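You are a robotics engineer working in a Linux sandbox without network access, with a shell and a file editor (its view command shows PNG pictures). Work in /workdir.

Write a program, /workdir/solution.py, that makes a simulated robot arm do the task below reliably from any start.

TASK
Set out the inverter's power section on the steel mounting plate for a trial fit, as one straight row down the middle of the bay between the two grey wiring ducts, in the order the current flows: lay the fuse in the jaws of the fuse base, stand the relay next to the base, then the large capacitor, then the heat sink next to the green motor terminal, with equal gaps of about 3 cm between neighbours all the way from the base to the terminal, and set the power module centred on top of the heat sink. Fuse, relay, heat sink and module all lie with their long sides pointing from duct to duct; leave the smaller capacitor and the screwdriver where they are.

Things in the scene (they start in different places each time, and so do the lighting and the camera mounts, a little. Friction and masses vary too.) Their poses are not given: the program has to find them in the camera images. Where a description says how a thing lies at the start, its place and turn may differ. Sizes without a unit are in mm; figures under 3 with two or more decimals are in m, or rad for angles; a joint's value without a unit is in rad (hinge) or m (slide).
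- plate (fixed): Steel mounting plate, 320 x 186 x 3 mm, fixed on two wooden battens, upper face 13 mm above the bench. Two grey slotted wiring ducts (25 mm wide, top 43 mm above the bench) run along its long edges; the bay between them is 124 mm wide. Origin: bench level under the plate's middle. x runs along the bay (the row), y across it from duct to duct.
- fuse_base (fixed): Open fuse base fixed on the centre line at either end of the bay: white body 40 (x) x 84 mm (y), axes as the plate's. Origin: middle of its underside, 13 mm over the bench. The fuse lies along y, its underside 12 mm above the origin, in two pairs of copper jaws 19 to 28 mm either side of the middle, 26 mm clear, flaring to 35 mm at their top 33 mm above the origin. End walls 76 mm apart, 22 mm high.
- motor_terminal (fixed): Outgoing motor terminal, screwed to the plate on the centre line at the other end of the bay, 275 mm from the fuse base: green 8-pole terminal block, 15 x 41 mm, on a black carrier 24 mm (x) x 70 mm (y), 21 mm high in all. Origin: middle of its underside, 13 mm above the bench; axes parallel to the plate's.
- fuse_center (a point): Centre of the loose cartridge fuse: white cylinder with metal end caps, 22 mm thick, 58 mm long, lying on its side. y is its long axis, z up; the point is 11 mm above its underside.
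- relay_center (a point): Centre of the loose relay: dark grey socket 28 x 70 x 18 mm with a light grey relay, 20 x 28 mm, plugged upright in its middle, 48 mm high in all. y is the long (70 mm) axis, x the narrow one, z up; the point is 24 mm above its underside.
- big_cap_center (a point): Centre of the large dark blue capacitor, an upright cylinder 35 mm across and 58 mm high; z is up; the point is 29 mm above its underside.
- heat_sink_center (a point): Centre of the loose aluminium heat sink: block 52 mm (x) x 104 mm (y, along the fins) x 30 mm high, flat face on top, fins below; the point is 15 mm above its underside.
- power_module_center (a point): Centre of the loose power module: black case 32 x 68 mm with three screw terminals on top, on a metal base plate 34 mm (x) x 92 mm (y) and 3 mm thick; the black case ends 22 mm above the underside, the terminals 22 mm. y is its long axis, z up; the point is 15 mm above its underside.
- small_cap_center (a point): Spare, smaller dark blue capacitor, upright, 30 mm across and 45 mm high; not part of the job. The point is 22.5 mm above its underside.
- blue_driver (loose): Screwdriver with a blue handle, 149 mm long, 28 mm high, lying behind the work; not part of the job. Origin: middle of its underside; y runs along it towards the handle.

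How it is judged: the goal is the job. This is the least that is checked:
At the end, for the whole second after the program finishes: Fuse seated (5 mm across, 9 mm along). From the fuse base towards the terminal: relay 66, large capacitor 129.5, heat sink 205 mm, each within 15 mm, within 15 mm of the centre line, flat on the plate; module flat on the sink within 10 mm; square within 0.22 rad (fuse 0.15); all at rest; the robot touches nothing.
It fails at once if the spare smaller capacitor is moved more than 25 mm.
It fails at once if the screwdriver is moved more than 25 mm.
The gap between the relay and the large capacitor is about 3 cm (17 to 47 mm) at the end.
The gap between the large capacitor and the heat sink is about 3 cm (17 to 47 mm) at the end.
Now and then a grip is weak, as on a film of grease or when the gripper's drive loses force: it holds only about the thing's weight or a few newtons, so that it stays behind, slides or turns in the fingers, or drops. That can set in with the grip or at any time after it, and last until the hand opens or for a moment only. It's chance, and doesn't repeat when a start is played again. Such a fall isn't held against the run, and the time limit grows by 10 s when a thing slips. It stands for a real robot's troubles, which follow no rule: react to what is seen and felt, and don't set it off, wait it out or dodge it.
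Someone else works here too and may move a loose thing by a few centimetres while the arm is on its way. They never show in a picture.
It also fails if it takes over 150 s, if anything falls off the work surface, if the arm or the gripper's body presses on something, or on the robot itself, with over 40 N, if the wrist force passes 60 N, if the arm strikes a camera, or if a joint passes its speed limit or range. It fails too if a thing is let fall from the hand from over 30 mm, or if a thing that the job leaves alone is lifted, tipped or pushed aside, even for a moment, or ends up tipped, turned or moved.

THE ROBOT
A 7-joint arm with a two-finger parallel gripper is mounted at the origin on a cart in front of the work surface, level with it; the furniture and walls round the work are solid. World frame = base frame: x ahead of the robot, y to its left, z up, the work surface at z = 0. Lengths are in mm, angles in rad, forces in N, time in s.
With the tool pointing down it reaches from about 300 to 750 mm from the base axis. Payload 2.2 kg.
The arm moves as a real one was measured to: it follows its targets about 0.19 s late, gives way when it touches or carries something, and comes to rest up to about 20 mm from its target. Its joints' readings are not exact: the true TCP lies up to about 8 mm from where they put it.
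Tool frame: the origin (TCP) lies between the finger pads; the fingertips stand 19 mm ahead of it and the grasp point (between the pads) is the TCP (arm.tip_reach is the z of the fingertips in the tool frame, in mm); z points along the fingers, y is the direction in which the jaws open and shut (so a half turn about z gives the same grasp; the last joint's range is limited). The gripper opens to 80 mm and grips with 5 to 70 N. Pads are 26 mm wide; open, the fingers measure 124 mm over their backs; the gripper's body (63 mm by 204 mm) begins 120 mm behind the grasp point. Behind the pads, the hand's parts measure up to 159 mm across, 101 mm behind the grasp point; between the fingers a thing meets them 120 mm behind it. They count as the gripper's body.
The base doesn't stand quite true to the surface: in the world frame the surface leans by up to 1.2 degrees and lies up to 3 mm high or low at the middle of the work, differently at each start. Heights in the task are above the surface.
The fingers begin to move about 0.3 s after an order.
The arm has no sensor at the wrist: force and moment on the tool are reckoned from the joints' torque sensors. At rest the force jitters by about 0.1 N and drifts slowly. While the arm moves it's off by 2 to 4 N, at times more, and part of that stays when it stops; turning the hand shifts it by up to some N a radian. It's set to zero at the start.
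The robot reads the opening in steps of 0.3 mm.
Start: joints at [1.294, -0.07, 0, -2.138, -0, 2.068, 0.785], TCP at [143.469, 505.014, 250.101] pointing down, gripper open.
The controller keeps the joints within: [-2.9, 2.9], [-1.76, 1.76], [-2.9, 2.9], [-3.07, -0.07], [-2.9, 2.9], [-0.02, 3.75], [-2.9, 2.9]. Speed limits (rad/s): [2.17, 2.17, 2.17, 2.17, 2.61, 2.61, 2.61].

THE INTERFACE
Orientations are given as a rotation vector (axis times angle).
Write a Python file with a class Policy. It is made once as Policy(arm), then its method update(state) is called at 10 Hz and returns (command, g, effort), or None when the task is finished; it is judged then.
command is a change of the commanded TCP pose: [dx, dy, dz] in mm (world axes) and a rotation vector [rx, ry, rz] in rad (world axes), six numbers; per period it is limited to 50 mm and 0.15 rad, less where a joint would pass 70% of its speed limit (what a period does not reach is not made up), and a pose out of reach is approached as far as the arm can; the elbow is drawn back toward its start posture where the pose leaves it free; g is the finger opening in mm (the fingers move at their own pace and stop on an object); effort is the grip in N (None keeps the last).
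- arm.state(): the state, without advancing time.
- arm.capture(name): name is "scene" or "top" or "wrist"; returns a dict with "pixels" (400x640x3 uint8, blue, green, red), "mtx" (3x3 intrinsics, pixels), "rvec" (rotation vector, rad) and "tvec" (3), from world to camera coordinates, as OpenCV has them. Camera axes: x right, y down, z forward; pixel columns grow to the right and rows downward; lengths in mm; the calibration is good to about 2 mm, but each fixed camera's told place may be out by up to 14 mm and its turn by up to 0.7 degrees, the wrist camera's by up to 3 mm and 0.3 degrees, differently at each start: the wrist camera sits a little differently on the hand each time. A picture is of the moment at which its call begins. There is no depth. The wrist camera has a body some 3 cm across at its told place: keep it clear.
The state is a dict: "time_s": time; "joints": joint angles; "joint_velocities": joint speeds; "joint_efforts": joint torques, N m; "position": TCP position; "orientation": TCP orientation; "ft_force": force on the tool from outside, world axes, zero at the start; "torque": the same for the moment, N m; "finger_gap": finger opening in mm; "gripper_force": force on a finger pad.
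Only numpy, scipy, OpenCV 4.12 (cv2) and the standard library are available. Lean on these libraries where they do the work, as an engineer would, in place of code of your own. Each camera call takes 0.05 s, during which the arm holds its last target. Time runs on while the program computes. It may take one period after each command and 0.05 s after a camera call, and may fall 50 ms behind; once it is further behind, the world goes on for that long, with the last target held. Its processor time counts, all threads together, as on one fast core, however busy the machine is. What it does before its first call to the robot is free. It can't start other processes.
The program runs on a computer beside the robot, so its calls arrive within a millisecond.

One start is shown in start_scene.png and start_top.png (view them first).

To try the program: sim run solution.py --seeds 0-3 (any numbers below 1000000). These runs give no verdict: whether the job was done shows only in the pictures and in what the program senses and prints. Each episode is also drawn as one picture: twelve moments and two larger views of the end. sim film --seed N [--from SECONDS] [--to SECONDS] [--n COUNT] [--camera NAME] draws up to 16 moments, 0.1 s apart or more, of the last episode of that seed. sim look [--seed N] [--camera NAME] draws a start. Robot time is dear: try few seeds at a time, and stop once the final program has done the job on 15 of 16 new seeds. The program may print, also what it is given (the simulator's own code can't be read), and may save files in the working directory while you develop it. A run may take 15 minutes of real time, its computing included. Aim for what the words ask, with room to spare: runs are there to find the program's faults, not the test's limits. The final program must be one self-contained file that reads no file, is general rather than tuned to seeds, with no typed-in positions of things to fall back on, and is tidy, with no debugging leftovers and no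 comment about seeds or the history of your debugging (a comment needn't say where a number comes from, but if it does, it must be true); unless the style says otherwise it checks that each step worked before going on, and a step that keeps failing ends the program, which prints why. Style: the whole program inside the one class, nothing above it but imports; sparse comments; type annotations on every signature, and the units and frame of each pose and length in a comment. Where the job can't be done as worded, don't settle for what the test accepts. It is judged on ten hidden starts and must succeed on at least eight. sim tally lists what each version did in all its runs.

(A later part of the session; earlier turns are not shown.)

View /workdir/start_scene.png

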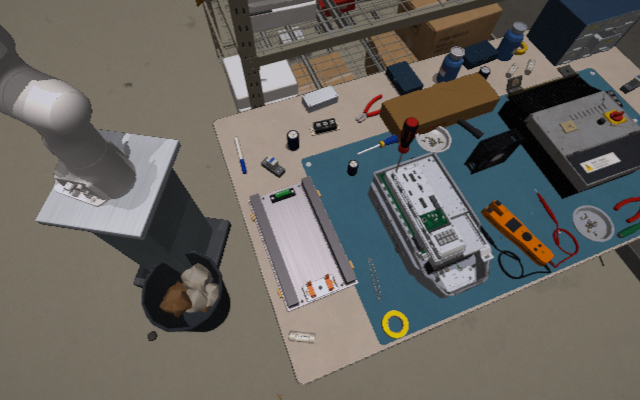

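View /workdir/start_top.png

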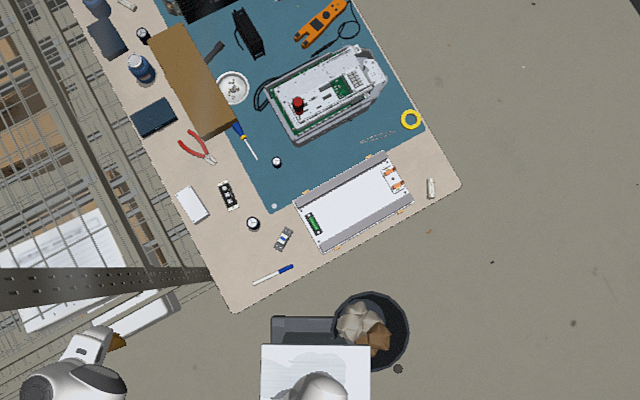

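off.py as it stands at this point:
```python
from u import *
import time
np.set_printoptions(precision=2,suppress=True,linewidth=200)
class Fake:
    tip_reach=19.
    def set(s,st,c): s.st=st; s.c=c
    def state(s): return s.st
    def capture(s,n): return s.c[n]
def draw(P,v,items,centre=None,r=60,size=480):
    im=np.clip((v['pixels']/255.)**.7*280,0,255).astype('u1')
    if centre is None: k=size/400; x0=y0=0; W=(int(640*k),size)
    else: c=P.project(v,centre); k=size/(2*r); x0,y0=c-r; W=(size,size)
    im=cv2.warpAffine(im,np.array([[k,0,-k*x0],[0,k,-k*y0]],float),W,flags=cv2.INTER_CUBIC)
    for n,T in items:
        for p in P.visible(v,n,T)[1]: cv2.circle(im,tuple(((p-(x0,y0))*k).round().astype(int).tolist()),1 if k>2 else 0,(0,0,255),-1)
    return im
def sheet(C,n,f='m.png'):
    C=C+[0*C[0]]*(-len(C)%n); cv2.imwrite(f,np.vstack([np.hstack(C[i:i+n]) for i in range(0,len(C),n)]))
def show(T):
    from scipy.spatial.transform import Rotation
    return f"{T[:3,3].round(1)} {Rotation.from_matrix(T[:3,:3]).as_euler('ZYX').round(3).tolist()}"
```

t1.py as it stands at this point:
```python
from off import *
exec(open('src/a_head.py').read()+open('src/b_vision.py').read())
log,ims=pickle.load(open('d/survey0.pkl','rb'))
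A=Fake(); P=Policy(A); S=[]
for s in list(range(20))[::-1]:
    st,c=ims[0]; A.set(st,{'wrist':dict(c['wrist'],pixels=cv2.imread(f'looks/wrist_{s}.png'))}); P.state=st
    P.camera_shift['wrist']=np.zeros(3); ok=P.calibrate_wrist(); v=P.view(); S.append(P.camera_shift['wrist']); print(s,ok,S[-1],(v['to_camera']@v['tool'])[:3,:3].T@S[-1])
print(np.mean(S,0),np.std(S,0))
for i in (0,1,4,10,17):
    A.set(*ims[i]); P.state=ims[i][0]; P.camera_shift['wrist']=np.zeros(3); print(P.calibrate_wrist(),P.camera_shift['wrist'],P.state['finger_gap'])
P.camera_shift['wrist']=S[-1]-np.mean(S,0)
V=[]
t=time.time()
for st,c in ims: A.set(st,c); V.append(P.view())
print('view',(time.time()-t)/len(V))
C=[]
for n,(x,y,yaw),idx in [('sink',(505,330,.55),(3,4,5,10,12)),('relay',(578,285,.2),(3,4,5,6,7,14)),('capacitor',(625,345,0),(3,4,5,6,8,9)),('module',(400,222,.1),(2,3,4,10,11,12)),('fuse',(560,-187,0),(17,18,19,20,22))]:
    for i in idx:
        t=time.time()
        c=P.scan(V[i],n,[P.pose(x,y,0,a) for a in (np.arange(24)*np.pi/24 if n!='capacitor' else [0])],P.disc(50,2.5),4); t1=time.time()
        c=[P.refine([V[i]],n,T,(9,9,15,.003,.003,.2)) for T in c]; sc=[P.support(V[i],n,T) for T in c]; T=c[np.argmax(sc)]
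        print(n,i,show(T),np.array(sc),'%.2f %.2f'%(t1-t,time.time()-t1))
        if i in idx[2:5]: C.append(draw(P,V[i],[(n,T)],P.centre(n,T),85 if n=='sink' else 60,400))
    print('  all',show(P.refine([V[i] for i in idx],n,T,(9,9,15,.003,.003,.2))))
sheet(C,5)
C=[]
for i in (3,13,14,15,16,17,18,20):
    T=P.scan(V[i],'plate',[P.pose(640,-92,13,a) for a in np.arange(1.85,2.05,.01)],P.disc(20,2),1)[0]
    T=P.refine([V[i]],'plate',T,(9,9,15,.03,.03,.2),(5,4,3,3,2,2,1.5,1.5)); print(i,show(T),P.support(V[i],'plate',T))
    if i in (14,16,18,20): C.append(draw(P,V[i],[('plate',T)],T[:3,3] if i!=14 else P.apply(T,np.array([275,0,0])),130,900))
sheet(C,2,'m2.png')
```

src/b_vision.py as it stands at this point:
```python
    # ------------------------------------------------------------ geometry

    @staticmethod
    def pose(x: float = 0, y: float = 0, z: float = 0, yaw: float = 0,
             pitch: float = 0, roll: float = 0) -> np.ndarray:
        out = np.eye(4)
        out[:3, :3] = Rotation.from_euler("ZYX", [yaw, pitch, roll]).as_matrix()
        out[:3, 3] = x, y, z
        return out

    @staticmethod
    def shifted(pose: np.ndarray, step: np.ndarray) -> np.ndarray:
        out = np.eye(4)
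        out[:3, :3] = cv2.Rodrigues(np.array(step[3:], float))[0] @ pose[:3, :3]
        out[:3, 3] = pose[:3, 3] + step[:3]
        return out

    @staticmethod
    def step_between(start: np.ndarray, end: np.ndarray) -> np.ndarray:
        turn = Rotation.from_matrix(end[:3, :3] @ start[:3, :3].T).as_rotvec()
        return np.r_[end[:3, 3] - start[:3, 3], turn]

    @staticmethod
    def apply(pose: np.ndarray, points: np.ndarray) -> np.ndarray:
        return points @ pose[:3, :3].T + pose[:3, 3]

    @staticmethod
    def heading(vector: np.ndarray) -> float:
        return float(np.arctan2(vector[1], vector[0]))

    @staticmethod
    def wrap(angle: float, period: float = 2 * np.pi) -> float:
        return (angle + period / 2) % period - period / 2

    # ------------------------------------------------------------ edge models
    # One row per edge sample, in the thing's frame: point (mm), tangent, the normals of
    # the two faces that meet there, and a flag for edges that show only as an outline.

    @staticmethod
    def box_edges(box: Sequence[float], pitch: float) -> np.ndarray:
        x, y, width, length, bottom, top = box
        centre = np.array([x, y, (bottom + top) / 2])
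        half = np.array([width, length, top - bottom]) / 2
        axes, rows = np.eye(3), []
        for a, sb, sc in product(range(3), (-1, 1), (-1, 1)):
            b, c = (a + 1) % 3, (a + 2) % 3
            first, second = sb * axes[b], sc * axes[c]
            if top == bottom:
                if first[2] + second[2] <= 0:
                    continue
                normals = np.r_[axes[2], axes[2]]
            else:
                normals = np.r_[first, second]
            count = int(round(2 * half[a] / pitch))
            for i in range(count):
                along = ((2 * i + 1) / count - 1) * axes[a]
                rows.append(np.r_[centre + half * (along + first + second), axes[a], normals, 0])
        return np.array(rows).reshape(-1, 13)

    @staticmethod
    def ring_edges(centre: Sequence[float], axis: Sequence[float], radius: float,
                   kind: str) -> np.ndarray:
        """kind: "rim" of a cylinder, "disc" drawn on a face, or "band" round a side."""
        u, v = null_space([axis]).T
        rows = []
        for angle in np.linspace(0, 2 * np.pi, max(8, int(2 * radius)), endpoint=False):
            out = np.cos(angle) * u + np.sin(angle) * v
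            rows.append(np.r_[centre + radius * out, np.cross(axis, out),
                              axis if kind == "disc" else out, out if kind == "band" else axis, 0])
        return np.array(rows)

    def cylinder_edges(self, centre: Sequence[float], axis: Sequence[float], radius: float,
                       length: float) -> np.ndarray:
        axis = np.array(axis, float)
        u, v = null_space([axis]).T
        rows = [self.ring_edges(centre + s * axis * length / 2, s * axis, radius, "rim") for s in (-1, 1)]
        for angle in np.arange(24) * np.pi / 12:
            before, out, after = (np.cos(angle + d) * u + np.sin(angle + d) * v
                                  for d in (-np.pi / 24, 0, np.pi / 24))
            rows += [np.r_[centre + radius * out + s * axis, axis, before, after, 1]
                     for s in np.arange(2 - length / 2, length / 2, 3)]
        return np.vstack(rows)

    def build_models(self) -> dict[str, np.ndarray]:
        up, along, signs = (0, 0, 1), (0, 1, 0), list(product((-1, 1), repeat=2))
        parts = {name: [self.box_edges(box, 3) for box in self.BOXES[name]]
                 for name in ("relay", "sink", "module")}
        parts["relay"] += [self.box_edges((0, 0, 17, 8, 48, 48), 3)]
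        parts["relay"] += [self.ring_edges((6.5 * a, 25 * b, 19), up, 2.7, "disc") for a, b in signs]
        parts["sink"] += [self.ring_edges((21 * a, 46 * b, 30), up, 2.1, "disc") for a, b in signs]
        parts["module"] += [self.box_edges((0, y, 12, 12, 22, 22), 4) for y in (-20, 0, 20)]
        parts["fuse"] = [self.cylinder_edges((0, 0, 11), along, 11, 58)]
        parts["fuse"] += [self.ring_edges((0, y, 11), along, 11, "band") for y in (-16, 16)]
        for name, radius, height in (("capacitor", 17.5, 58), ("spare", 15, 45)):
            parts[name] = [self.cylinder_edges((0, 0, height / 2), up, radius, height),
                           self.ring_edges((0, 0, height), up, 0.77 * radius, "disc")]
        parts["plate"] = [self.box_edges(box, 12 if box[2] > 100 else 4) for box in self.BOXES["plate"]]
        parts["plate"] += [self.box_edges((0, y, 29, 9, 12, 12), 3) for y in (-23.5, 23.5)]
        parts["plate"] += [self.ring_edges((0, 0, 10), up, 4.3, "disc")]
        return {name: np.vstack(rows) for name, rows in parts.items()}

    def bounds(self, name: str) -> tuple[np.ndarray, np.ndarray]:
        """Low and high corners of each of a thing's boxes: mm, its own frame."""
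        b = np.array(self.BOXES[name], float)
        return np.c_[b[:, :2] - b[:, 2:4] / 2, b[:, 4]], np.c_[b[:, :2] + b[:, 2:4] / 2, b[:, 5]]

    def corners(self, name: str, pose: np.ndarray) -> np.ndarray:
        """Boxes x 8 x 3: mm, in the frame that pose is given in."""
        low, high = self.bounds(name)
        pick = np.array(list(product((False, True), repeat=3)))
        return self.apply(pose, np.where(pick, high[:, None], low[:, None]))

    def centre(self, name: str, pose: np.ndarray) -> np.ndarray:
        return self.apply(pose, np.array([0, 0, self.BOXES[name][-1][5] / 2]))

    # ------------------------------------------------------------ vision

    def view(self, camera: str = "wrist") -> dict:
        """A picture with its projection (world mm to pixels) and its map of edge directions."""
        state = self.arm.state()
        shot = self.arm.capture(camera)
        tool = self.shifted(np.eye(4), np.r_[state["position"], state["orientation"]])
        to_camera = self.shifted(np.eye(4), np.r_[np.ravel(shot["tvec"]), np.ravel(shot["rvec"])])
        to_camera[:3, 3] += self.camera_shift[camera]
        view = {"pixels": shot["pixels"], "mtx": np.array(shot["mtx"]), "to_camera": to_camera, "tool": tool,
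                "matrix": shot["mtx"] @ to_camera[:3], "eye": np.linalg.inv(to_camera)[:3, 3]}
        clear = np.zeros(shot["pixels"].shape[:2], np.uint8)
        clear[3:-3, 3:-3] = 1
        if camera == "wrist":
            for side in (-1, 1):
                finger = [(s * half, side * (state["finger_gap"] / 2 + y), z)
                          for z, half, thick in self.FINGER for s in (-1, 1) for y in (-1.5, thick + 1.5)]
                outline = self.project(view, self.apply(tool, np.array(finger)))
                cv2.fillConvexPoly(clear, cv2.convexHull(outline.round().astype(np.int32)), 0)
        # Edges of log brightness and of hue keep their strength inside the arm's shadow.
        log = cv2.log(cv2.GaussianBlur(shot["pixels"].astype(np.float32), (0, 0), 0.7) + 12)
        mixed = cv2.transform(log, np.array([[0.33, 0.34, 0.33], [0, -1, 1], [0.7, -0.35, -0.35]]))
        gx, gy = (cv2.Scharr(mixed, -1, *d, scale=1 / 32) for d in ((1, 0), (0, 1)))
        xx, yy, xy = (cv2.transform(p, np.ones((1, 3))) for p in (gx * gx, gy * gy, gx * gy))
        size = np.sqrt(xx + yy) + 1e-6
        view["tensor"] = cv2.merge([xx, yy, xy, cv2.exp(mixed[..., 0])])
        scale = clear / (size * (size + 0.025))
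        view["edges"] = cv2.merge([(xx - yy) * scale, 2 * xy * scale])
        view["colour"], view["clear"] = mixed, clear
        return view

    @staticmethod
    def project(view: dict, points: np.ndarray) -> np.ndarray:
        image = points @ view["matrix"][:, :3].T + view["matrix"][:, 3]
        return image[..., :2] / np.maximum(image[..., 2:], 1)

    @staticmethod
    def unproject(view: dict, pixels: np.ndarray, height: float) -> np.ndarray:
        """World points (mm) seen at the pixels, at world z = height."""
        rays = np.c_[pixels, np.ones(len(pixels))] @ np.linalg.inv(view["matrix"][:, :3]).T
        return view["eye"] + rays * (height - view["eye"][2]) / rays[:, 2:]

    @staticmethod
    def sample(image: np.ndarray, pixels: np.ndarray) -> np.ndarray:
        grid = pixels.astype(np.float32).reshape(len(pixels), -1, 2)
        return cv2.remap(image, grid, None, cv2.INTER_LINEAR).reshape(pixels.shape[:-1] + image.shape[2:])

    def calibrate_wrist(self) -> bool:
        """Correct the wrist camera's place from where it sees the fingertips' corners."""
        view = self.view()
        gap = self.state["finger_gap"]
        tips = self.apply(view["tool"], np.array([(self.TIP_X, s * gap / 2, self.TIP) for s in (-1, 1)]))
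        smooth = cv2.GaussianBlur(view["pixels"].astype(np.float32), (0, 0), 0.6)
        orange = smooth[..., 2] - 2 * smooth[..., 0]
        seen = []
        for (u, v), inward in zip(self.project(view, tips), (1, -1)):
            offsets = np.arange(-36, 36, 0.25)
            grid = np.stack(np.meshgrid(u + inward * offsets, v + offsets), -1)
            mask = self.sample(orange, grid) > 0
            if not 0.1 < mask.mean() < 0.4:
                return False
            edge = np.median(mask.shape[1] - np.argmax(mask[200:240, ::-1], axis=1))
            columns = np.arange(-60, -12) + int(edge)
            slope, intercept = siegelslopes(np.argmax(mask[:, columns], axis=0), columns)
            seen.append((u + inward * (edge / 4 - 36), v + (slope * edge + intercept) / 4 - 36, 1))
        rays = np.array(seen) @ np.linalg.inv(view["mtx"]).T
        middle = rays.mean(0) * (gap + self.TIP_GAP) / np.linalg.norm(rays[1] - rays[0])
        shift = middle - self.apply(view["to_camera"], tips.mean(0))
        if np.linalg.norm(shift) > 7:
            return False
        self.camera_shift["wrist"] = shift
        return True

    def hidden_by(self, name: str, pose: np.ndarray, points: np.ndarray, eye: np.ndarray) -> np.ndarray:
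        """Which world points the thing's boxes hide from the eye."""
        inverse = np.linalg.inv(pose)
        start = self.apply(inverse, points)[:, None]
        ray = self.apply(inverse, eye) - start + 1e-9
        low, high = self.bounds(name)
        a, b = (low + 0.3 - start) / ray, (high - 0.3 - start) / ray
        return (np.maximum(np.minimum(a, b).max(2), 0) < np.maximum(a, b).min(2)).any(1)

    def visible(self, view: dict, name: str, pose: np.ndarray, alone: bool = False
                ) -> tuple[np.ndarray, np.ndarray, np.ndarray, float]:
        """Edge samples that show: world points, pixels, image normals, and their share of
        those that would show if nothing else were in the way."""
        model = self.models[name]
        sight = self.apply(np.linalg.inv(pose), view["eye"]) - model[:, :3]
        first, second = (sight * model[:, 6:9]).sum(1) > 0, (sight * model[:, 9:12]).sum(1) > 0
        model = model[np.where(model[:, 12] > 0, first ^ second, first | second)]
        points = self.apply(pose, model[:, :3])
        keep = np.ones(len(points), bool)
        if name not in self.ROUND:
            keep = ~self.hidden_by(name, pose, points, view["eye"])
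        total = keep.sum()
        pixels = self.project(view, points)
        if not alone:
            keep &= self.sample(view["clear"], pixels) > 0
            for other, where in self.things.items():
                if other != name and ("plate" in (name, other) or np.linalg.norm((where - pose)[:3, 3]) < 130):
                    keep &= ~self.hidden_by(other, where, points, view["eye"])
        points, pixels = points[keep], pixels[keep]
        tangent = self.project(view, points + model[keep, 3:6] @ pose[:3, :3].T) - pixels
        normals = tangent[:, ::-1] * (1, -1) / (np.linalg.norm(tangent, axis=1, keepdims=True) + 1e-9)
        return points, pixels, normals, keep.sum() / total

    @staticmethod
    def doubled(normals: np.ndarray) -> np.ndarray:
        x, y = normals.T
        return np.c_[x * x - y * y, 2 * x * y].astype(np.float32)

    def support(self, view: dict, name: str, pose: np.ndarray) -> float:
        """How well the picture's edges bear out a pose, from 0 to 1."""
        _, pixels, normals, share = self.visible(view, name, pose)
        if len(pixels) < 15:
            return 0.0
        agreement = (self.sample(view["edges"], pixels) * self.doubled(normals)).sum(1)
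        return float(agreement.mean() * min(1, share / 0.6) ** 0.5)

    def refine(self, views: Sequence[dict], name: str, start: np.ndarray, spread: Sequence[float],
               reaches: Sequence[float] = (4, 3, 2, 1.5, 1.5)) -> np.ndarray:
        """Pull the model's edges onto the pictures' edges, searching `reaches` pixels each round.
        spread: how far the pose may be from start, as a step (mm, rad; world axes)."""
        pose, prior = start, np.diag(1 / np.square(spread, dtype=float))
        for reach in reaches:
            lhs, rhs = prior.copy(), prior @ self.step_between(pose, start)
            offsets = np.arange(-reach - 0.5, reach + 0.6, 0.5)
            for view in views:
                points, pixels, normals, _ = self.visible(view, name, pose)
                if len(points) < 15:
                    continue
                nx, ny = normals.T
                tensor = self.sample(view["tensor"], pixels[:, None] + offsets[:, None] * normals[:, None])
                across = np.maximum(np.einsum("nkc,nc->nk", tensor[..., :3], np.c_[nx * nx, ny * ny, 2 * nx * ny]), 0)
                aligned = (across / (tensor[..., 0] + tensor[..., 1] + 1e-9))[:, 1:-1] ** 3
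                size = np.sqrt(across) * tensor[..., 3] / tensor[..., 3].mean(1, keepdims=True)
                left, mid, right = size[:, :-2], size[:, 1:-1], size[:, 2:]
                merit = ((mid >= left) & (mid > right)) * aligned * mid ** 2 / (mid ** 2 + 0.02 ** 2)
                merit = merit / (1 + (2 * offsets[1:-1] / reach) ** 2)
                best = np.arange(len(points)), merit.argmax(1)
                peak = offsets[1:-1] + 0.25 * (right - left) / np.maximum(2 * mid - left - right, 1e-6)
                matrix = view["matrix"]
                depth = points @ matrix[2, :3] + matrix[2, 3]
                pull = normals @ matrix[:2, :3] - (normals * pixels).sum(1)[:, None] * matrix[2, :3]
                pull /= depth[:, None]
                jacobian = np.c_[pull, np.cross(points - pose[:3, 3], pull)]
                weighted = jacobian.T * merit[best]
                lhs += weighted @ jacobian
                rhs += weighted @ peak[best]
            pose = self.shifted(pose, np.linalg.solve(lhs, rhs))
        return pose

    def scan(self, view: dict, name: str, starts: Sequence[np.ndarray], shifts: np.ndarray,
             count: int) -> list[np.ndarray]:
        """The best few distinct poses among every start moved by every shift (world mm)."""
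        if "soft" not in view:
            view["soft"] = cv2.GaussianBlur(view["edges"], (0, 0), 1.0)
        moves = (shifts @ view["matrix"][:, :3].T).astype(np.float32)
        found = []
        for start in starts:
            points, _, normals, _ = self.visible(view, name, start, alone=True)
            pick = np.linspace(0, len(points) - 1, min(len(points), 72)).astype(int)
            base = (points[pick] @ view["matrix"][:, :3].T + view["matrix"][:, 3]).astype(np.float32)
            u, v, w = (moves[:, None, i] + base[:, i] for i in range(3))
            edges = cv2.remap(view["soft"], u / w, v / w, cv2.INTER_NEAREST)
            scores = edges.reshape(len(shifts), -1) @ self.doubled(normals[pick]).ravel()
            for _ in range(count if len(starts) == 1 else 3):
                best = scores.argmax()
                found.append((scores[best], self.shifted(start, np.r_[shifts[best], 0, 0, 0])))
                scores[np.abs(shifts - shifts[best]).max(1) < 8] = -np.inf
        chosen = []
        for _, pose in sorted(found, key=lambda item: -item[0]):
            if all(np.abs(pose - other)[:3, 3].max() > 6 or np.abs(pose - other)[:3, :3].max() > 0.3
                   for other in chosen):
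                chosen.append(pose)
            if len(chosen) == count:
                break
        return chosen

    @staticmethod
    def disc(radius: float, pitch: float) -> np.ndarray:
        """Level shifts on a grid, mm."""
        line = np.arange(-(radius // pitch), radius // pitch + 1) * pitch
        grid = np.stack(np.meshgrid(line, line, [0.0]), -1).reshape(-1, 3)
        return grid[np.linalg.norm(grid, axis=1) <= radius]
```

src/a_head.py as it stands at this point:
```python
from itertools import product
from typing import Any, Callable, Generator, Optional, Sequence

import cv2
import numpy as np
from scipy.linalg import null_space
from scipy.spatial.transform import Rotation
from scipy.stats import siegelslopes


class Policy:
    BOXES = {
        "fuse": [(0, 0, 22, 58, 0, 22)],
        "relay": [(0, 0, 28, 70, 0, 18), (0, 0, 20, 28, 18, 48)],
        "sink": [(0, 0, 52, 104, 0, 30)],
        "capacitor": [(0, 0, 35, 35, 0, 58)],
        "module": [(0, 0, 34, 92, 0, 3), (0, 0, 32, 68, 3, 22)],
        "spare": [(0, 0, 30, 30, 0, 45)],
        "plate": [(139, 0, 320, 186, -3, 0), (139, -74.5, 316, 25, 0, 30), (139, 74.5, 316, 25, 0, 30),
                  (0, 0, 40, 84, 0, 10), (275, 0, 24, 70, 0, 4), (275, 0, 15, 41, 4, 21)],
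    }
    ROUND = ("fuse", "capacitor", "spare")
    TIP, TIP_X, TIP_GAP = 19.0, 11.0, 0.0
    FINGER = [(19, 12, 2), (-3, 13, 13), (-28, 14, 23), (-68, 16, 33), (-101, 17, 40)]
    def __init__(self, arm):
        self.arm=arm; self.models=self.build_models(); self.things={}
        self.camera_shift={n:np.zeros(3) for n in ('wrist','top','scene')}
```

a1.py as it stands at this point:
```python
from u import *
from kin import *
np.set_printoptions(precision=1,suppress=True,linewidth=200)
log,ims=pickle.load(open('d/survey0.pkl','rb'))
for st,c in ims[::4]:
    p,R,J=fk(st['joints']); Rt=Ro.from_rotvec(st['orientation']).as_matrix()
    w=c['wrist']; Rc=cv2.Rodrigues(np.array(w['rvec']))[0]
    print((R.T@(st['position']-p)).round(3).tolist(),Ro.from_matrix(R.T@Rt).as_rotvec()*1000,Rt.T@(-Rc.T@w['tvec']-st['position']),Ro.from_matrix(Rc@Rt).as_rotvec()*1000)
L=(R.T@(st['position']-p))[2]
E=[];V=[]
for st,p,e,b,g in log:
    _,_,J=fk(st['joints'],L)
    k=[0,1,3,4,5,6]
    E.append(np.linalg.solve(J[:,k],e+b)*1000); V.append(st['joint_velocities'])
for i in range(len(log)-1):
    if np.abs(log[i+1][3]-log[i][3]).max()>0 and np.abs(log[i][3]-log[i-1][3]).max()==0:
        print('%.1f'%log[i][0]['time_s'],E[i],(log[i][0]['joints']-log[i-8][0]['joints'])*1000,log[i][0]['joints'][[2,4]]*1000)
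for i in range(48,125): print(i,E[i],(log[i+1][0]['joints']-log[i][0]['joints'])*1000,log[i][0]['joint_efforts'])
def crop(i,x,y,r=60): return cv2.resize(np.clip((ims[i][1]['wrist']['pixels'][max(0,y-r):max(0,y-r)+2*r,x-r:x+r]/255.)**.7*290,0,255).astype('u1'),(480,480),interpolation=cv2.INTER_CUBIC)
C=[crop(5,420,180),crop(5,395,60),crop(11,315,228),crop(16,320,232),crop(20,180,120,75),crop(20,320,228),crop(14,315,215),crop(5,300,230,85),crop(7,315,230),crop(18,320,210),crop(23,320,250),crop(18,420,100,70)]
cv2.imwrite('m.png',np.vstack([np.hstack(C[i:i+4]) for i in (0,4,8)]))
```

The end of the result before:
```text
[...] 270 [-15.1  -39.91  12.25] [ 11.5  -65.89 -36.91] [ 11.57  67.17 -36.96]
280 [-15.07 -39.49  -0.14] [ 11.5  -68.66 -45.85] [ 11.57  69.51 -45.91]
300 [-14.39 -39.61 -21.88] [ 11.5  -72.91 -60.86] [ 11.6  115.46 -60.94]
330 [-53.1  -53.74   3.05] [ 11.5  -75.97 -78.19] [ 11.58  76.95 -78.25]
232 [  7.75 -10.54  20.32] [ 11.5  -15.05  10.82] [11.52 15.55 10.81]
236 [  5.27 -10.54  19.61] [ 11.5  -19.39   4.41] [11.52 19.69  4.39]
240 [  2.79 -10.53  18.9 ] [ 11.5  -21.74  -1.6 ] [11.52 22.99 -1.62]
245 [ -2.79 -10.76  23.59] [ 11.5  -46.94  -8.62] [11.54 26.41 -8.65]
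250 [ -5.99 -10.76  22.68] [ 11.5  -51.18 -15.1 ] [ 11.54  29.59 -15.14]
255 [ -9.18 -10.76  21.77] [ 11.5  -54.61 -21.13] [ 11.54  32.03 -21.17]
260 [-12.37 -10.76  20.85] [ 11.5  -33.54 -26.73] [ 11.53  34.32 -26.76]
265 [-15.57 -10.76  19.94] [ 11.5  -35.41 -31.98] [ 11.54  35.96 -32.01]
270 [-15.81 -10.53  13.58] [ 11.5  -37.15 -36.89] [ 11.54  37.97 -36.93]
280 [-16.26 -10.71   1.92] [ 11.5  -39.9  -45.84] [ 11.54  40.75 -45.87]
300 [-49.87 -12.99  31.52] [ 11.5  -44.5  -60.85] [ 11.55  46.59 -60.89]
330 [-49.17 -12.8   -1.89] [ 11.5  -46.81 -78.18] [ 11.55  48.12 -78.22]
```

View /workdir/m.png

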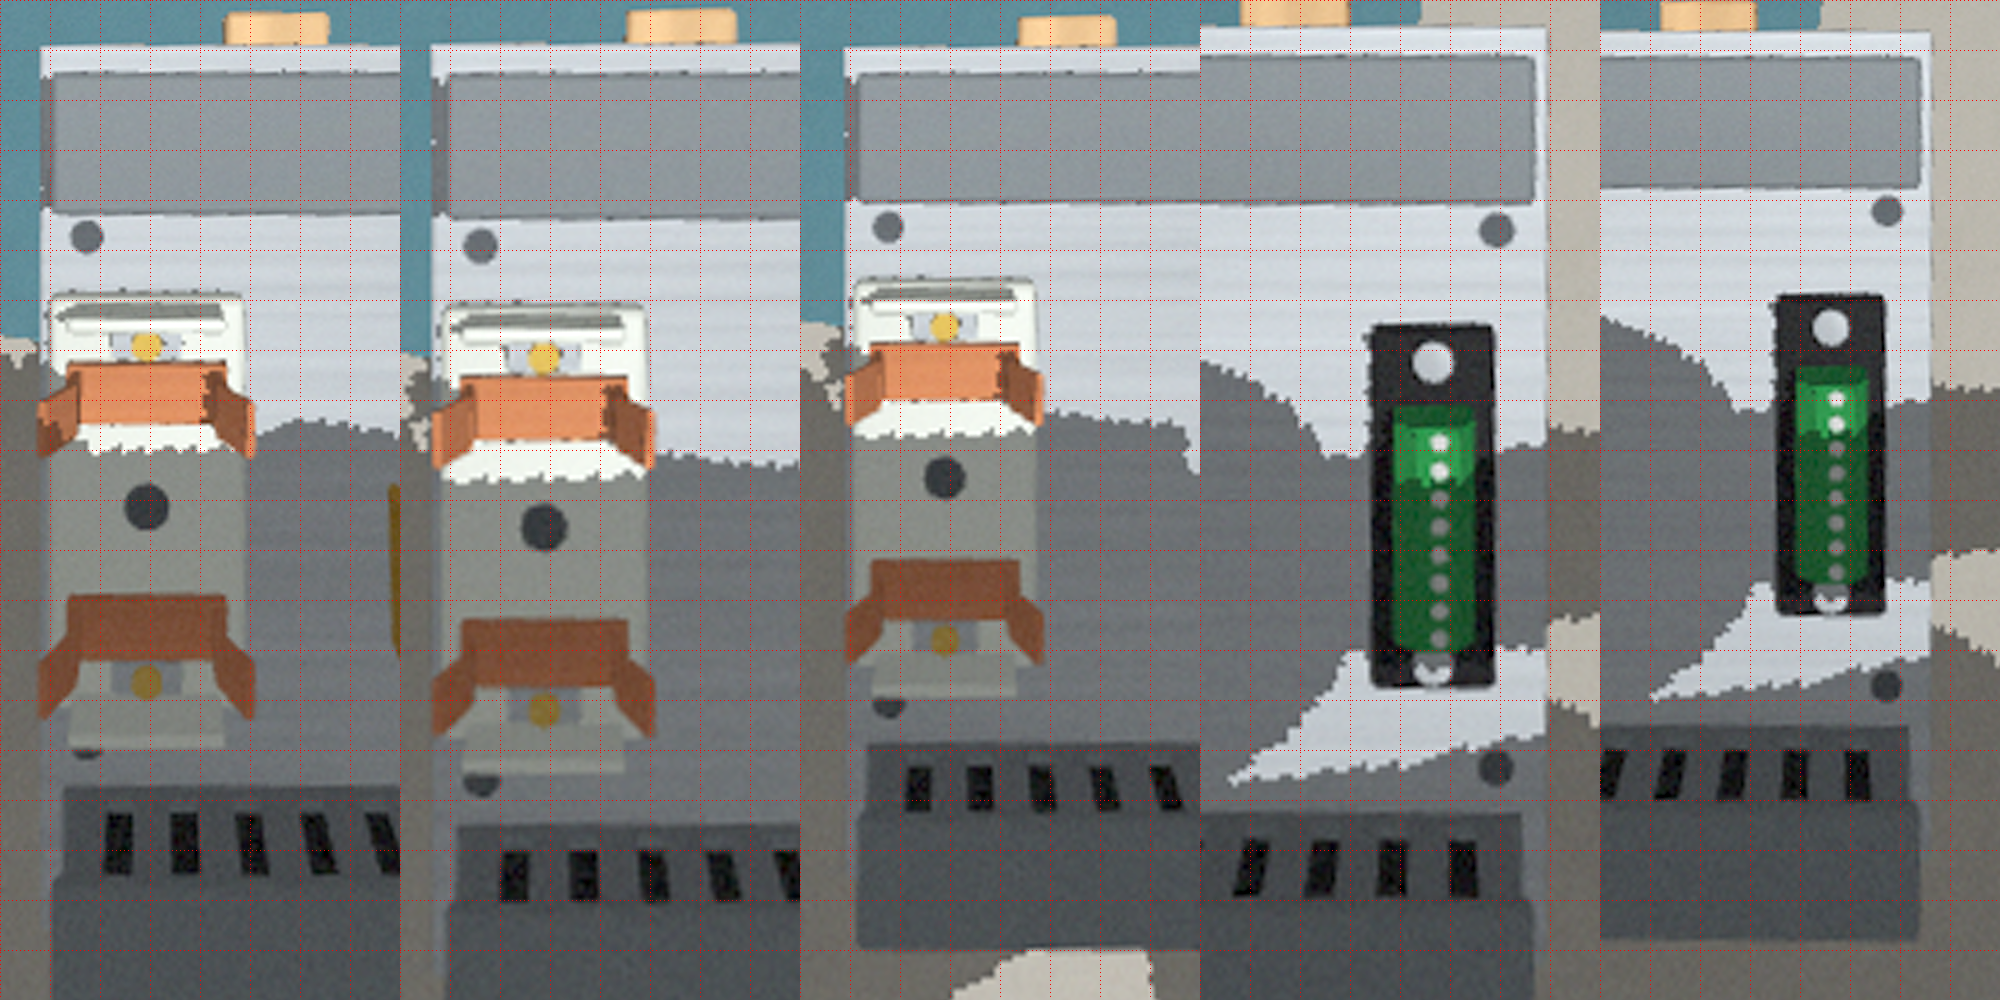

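```bash
cd /workdir; python3 - <<'E'
import re
s=open('src/b_vision.py').read()
a=s.index('    def build_models'); b=s.index('    def bounds')
s=s[:a]+'''    def build_models(self) -> dict[str, np.ndarray]:
        up, along, signs = (0, 0, 1), (0, 1, 0), list(product((-1, 1), repeat=2))
        parts = {name: [self.box_edges(box, 8 if box[2] > 200 else 3) for box in self.BOXES[name]]
                 for name in ("relay", "sink", "module", "plate")}
        block = parts["sink"][0]
        between_fins = (block[:, 2] < 1) & (block[:, 3] > 0)
        parts["sink"] = [block[~between_fins]]
        parts["sink"] += [self.ring_edges((21 * a, 46 * b, 30), up, 2.1, "disc") for a, b in signs]
        parts["relay"] += [self.box_edges((0, 0, 16, 8, 50, 50), 2)]
        parts["relay"] += [self.ring_edges((6.5 * a, 25 * b, 19), up, 2.7, "disc") for a, b in signs]
        parts["module"] += [self.box_edges((0, y, 12, 12, 22, 22), 4) for y in (-20, 0, 20)]
        parts["fuse"] = [self.cylinder_edges((0, 0, 11), along, 11, 58)]
        parts["fuse"] += [self.ring_edges((0, y, 11), along, 11, "band") for y in (-16, 16)]
        for name, radius, height in (("capacitor", 17.5, 58), ("spare", 15, 45)):
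            parts[name] = [self.cylinder_edges((0, 0, height / 2), up, radius, height),
                           self.ring_edges((0, 0, height), up, 0.77 * radius, "disc")]
        parts["plate"] += [self.box_edges((0, y, 31, 12, 12, 12), 2) for y in (-23.5, 23.5)]
        screws = [(137.5 + 150 * a, 54 * b, 1, 3.5) for a, b in signs]
        screws += [(0, 0, 9, 4.5), (0, -33.5, 13, 3), (0, 33.5, 13, 3), (275, -28, 8, 4), (275, 28, 8, 4)]
        parts["plate"] += [self.ring_edges(screw[:3], up, screw[3], "disc") for screw in screws]
        parts["fingers"] = []
        for side in (-1, 1):
            outline = np.array(self.FINGER_OUTLINE) * (1, side, 1)
            for a, b in zip(outline, outline[1:]):
                length = np.linalg.norm(b - a)
                parts["fingers"] += [np.r_[a + (b - a) * s / length, (b - a) / length, 0, 0, -1, 0, 0, -1, 0]
                                     for s in np.arange(2, length - 1)]
        return {name: np.vstack(rows) for name, rows in parts.items()}

'''+s[b:]
a=s.index('    def calibrate_wrist'); b=s.index('    def hidden_by')
s=s[:a]+'''    def calibrate_wrist(self) -> None:
        """Correct the wrist camera's place from where it sees the open fingers."""
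        view = self.view(mask_fingers=False)
        pose = self.scan(view, "fingers", [view["tool"]], self.disc(8, 1), 1)[0]
        pose = self.refine(view, "fingers", pose, (3, 3, 2, 1e-4, 1e-4, 0.004))
        if self.support(view, "fingers", pose) > 0.6:
            self.camera_shift = view["to_camera"][:3, :3] @ (pose - view["tool"])[:3, 3]

'''+s[b:]
s=s.replace('camera: str = "wrist")','camera: str = "wrist", mask_fingers: bool = True)')
s=s.replace('''        to_camera[:3, 3] += self.camera_shift[camera]
''','''        if camera == "wrist":
            to_camera[:3, 3] += self.camera_shift
''').replace('''        if camera == "wrist":
            for side''','''        if camera == "wrist" and mask_fingers:
            for side''').replace('''"mtx": np.array(shot["mtx"]), ''','')
s=s.replace('if name not in self.ROUND:','if len(self.BOXES.get(name, ())) > 1:')
# single-view refine
a=s.index('    def refine'); b=s.index('    def scan')
r=s[a:b].replace('views: Sequence[dict]','view: dict').replace('            for view in views:\n','').replace('continue','break').replace("pictures'","picture's")
i=r.index('                points, pixels'); j=r.index('            pose = self.shifted')
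r=r[:i]+''.join(l[4:] for l in r[i:j].splitlines(True))+r[j:]
s=s[:a]+r+s[b:]
s+='''    def find_plate(self, view: dict) -> Optional[np.ndarray]:
        """The plate's pose, from copper jaws and a green terminal the right distance apart."""
        colour = view["colour"] - np.median(view["colour"][::4, ::4], axis=(0, 1))
        red, blue = colour[..., 1], colour[..., 2]
        spots = []
        for mask in (red > 0.25, (red < -0.3) & (blue < 0.08)):
            mask = cv2.dilate(mask.astype(np.uint8), cv2.getStructuringElement(cv2.MORPH_ELLIPSE, (17, 17)))
            points = self.unproject(view, cv2.connectedComponentsWithStats(mask)[3][1:], 30)
            spots.append(points[np.linalg.norm(points, axis=1) < self.REACH[1]])
        found = []
        for base, terminal in product(*spots):
            if abs(np.linalg.norm(terminal - base) - self.ROW_LENGTH) < 30:
                yaws = self.heading(terminal - base) + np.arange(-0.15, 0.15, 0.015)
                starts = [self.pose(*terminal[:2], 13, yaw) @ self.pose(-self.ROW_LENGTH) for yaw in yaws]
                pose = self.scan(view, "plate", starts, self.disc(14, 2), 1)[0]
                pose = self.refine(view, "plate", pose, (9, 9, 0.1, 1e-4, 1e-4, 0.1), (2, 1.5, 1.5))
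                found.append((self.support(view, "plate", pose), pose))
        score, pose = max(found, key=lambda item: item[0], default=(0, None))
        return pose if score > 0.3 else None

'''
open('src/b_vision.py','w').write(s)
h=open('src/a_head.py').read()
a=h.index('        "plate"'); b=h.index('    }')
h=h[:a]+'''        "plate": [(137.5, 0, 320, 186, -3, 0), (137.5, -74.5, 310, 25, 0, 30), (137.5, 74.5, 310, 25, 0, 30),
                  (0, 0, 40, 84, 0, 8), (0, -39.5, 30, 3, 8, 22), (0, 39.5, 30, 3, 8, 22),
                  (275, 0, 24, 70, 0, 6), (275, 0, 15, 41, 6, 21)],
'''+h[b:]
h=h.replace("{n:np.zeros(3) for n in ('wrist','top','scene')}","np.zeros(3)").replace("    ROUND","    REACH=(300,800); ROW_LENGTH=275\n    FINGER_OUTLINE=[(-13,40,-25),(-13,40,19),(13,40,19)]\n    ROUND")
open('src/a_head.py','w').write(h)
E
cat > t3.py <<'E'
from off import *
exec(open('src/a_head.py').read()+open('src/b_vision.py').read())
log,ims=pickle.load(open('d/survey0.pkl','rb'))
A=Fake(); P=Policy(A); S=[]; O=[]
st,c=ims[0]
for s in range(20):
    A.set(st,{'wrist':dict(c['wrist'],pixels=cv2.imread(f'looks/wrist_{s}.png'))})
    P.camera_shift=np.zeros(3); P.calibrate_wrist(); v=P.view(mask_fingers=False); S.append((v['to_camera']@v['tool'])[:3,:3].T@P.camera_shift); print(s,S[-1],'%.2f'%P.support(v,'fingers',v['tool']),end=' ')
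    ys=np.arange(42,80,.1); o=[]
    for z in (12,0,-12,-24,-36):
        g=[P.sample(v['tensor'],P.project(v,P.apply(v['tool'],np.c_[0*ys+13,k*ys,0*ys+z]))) for k in (-1,1)]
        o.append(np.mean([ys[((q[:,0]+q[:,1])*q[:,3]**2).argmax()] for q in g]))
    print(np.array(o)); O.append(o)
print(np.mean(S,0),np.std(S,0),np.median(O,0))
C=[]
for s in range(36):
    A.set(st,{'top':dict(c['top'],pixels=cv2.imread(f'looks/top_{s}.png'))}); t=time.time()
    v=P.view('top'); T=P.find_plate(v)
    if T is None: print(s,'no plate'); continue
    g=P.disc(800,4); l=P.apply(np.linalg.inv(T),g)-(137.5,0,0)
    g=g[(np.linalg.norm(g,axis=1)>300)&(abs(l[:,0])<480)&(abs(l[:,1])<240)&((abs(l[:,0])>170))]
    it=[('plate',T)]; o=''
    for n in ('fuse','relay','sink','capacitor','module'):
        cs=[]
        for side in (g[:,1]>0,g[:,1]<=0):
            m=g[side].mean(0)
            cs+=P.scan(v,n,[P.pose(*m,a) for a in (np.arange(18)*np.pi/18 if n!='capacitor' else [0])],g[side]-m,4)
        cs=[P.refine(v,n,q,(9,9,.1,1e-4,1e-4,.2),(1.5,1.5,1)) for q in cs]; sc=np.array([P.support(v,n,q) for q in cs]); b=cs[sc.argmax()]; it.append((n,b))
        o+=' %s %.2f/%.2f'%(n,sc.max(),max(x for x,q in zip(sc,cs) if np.linalg.norm((q-b)[:3,3])>25))
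    print(s,'%.2f'%P.support(v,'plate',T),o,'%.1fs'%(time.time()-t))
    C.append(draw(P,v,it,size=400)[110:330,150:480])
sheet(C,6)
E
OMP_NUM_THREADS=1 python3 t3.py
```

View /workdir/m.png

```text
0 [-2.74  0.   -1.09] 0.89 [45.95 52.4  58.2  68.75 67.55]
1 [-2.39 -2.83 -0.69] 0.89 [46.05 52.65 58.45 68.9  71.75]
2 [-3.28 -0.28  0.06] 0.90 [45.8  58.35 58.1  63.   67.4 ]
3 [-0.89 -0.78 -1.49] 0.90 [45.45 52.35 57.9  62.65 68.25]
4 [-0.8  -0.76  2.02] 0.91 [46.25 52.6  67.7  71.5  72.75]
5 [ 0.82 -0.11  0.88] 0.91 [46.25 52.6  58.7  71.65 72.9 ]
6 [-1.45  0.06 -2.3 ] 0.91 [46.1  52.55 58.45 67.8  71.1 ]
7 [-1.23 -1.5  -0.92] 0.89 [45.35 52.55 58.4  69.75 71.8 ]
8 [-1.84 -1.75 -0.92] 0.90 [45.4  52.5  58.15 69.1  70.3 ]
9 [-1.21  0.48 -0.78] 0.90 [52.75 53.1  65.   69.4  70.45]
10 [-2.85 -2.77  1.07] 0.90 [45.95 52.45 58.3  69.7  72.5 ]
11 [-3.48  0.23  0.43] 0.90 [45.7  52.1  58.25 63.1  67.7 ]
12 [-0.16 -1.13 -2.02] 0.90 [45.6  52.35 58.2  63.   69.75]
13 [-1.17  0.81 -1.51] 0.91 [46.25 52.8  58.6  67.95 70.9 ]
14 [-2.34 -0.16 -0.51] 0.88 [46.   51.85 60.25 68.65 69.05]
15 [-0.8  -3.59 -1.9 ] 0.87 [55.1  52.3  61.   69.75 71.8 ]
16 [-2.72 -1.2  -1.55] 0.88 [45.9  52.3  60.45 69.15 70.65]
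17 [ 0.6  -1.21 -2.1 ] 0.90 [45.55 52.7  58.1  71.35 71.1 ]
18 [-2.76 -0.37 -2.33] 0.90 [45.85 52.15 58.35 63.2  69.1 ]
19 [-1.69 -2.37 -0.12] 0.88 [45.6  52.35 58.2  63.   71.15]
[-1.62 -0.96 -0.79] [1.19 1.17 1.18] [45.93 52.48 58.38 68.83 70.78]
0 0.54  fuse 0.36/0.32 relay 0.38/0.31 sink 0.51/0.47 capacitor 0.79/0.22 module 0.59/0.43 1.1s
1 0.51  fuse 0.33/0.28 relay 0.45/0.33 sink 0.57/0.48 capacitor 0.77/0.30 module 0.61/0.39 0.9s
2 0.51  fuse 0.32/0.29 relay 0.41/0.38 sink 0.56/0.38 capacitor 0.73/0.28 module 0.56/0.43 1.0s
3 0.48  fuse 0.34/0.32 relay 0.42/0.40 sink 0.49/0.43 capacitor 0.74/0.35 module 0.60/0.42 0.8s
4 0.48  fuse 0.29/0.28 relay 0.46/0.43 sink 0.46/0.45 capacitor 0.70/0.23 module 0.66/0.40 1.0s
5 0.51  fuse 0.34/0.32 relay 0.44/0.38 sink 0.46/0.46 capacitor 0.82/0.61 module 0.63/0.45 0.9s
6 0.47  fuse 0.28/0.26 relay 0.42/0.35 sink 0.46/0.44 capacitor 0.74/0.54 module 0.62/0.48 0.9s
7 0.48  fuse 0.35/0.34 relay 0.43/0.36 sink 0.56/0.53 capacitor 0.75/0.28 module 0.64/0.40 0.9s
8 0.54  fuse 0.31/0.29 relay 0.48/0.39 sink 0.52/0.50 capacitor 0.77/0.54 module 0.66/0.51 0.6s
9 0.51  fuse 0.38/0.35 relay 0.39/0.30 sink 0.53/0.45 capacitor 0.75/0.47 module 0.55/0.43 0.7s
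10 0.49  fuse 0.32/0.30 relay 0.44/0.35 sink 0.54/0.45 capacitor 0.70/0.38 module 0.66/0.41 0.7s
11 0.53  fuse 0.31/0.31 relay 0.42/0.34 sink 0.48/0.47 capacitor 0.75/0.60 module 0.59/0.41 0.8s
12 0.49  fuse 0.33/0.31 relay 0.43/0.35 sink 0.53/0.47 capacitor 0.75/0.34 module 0.61/0.44 0.9s
13 0.53  fuse 0.29/0.29 relay 0.44/0.34 sink 0.55/0.45 capacitor 0.75/0.57 module 0.60/0.44 0.8s
14 0.52  fuse 0.29/0.27 relay 0.33/0.28 sink 0.53/0.44 capacitor 0.72/0.56 module 0.64/0.42 0.7s
15 0.49  fuse 0.37/0.32 relay 0.40/0.36 sink 0.49/0.45 capacitor 0.77/0.29 module 0.61/0.40 0.9s
16 0.45  fuse 0.35/0.25 relay 0.47/0.38 sink 0.53/0.47 capacitor 0.72/0.25 module 0.61/0.49 0.9s
17 0.44  fuse 0.29/0.28 relay 0.42/0.38 sink 0.55/0.45 capacitor 0.74/0.62 module 0.61/0.50 0.9s
18 0.49  fuse 0.35/0.29 relay 0.45/0.31 sink 0.48/0.46 capacitor 0.68/0.22 module 0.58/0.49 0.9s
19 0.47  fuse 0.35/0.34 relay 0.42/0.37 sink 0.58/0.41 capacitor 0.74/0.28 module 0.58/0.41 1.0s
20 0.53  fuse 0.31/0.28 relay 0.53/0.40 sink 0.53/0.42 capacitor 0.73/0.42 module 0.53/0.50 0.9s
21 0.42  fuse 0.34/0.32 relay 0.45/0.34 sink 0.49/0.44 capacitor 0.68/0.31 module 0.49/0.41 0.9s
22 0.50  fuse 0.36/0.34 relay 0.45/0.36 sink 0.59/0.49 capacitor 0.72/0.41 module 0.59/0.46 1.0s
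23 0.48  fuse 0.39/0.37 relay 0.41/0.33 sink 0.59/0.43 capacitor 0.77/0.47 module 0.49/0.48 0.9s
24 0.52  fuse 0.34/0.31 relay 0.41/0.37 sink 0.48/0.45 capacitor 0.78/0.53 module 0.61/0.46 0.8s
25 0.48  fuse 0.40/0.34 relay 0.39/0.30 sink 0.55/0.44 capacitor 0.73/0.50 module 0.52/0.40 0.9s
26 0.39  fuse 0.30/0.29 relay 0.46/0.45 sink 0.47/0.45 capacitor 0.77/0.45 module 0.62/0.46 0.8s
27 0.48  fuse 0.34/0.33 relay 0.38/0.32 sink 0.47/0.46 capacitor 0.76/0.32 module 0.61/0.43 0.9s
28 0.48  fuse 0.32/0.32 relay 0.41/0.40 sink 0.56/0.40 capacitor 0.75/0.57 module 0.61/0.41 0.8s
29 0.55  fuse 0.32/0.30 relay 0.49/0.37 sink 0.50/0.41 capacitor 0.77/0.55 module 0.63/0.49 1.0s
30 0.48  fuse 0.37/0.31 relay 0.47/0.35 sink 0.51/0.43 capacitor 0.77/0.49 module 0.59/0.41 0.8s
31 0.46  fuse 0.30/0.27 relay 0.49/0.32 sink 0.52/0.44 capacitor 0.77/0.54 module 0.63/0.46 0.9s
32 0.47  fuse 0.34/0.29 relay 0.47/0.39 sink 0.51/0.45 capacitor 0.79/0.52 module 0.62/0.46 0.9s
33 0.51  fuse 0.32/0.31 relay 0.45/0.25 sink 0.50/0.49 capacitor 0.76/0.63 module 0.63/0.51 0.9s
34 0.52  fuse 0.33/0.31 relay 0.40/0.36 sink 0.53/0.40 capacitor 0.76/0.33 module 0.55/0.44 0.9s
35 0.49  fuse 0.36/0.29 relay 0.37/0.34 sink 0.42/0.40 capacitor 0.70/0.38 module 0.59/0.41 0.8s
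```

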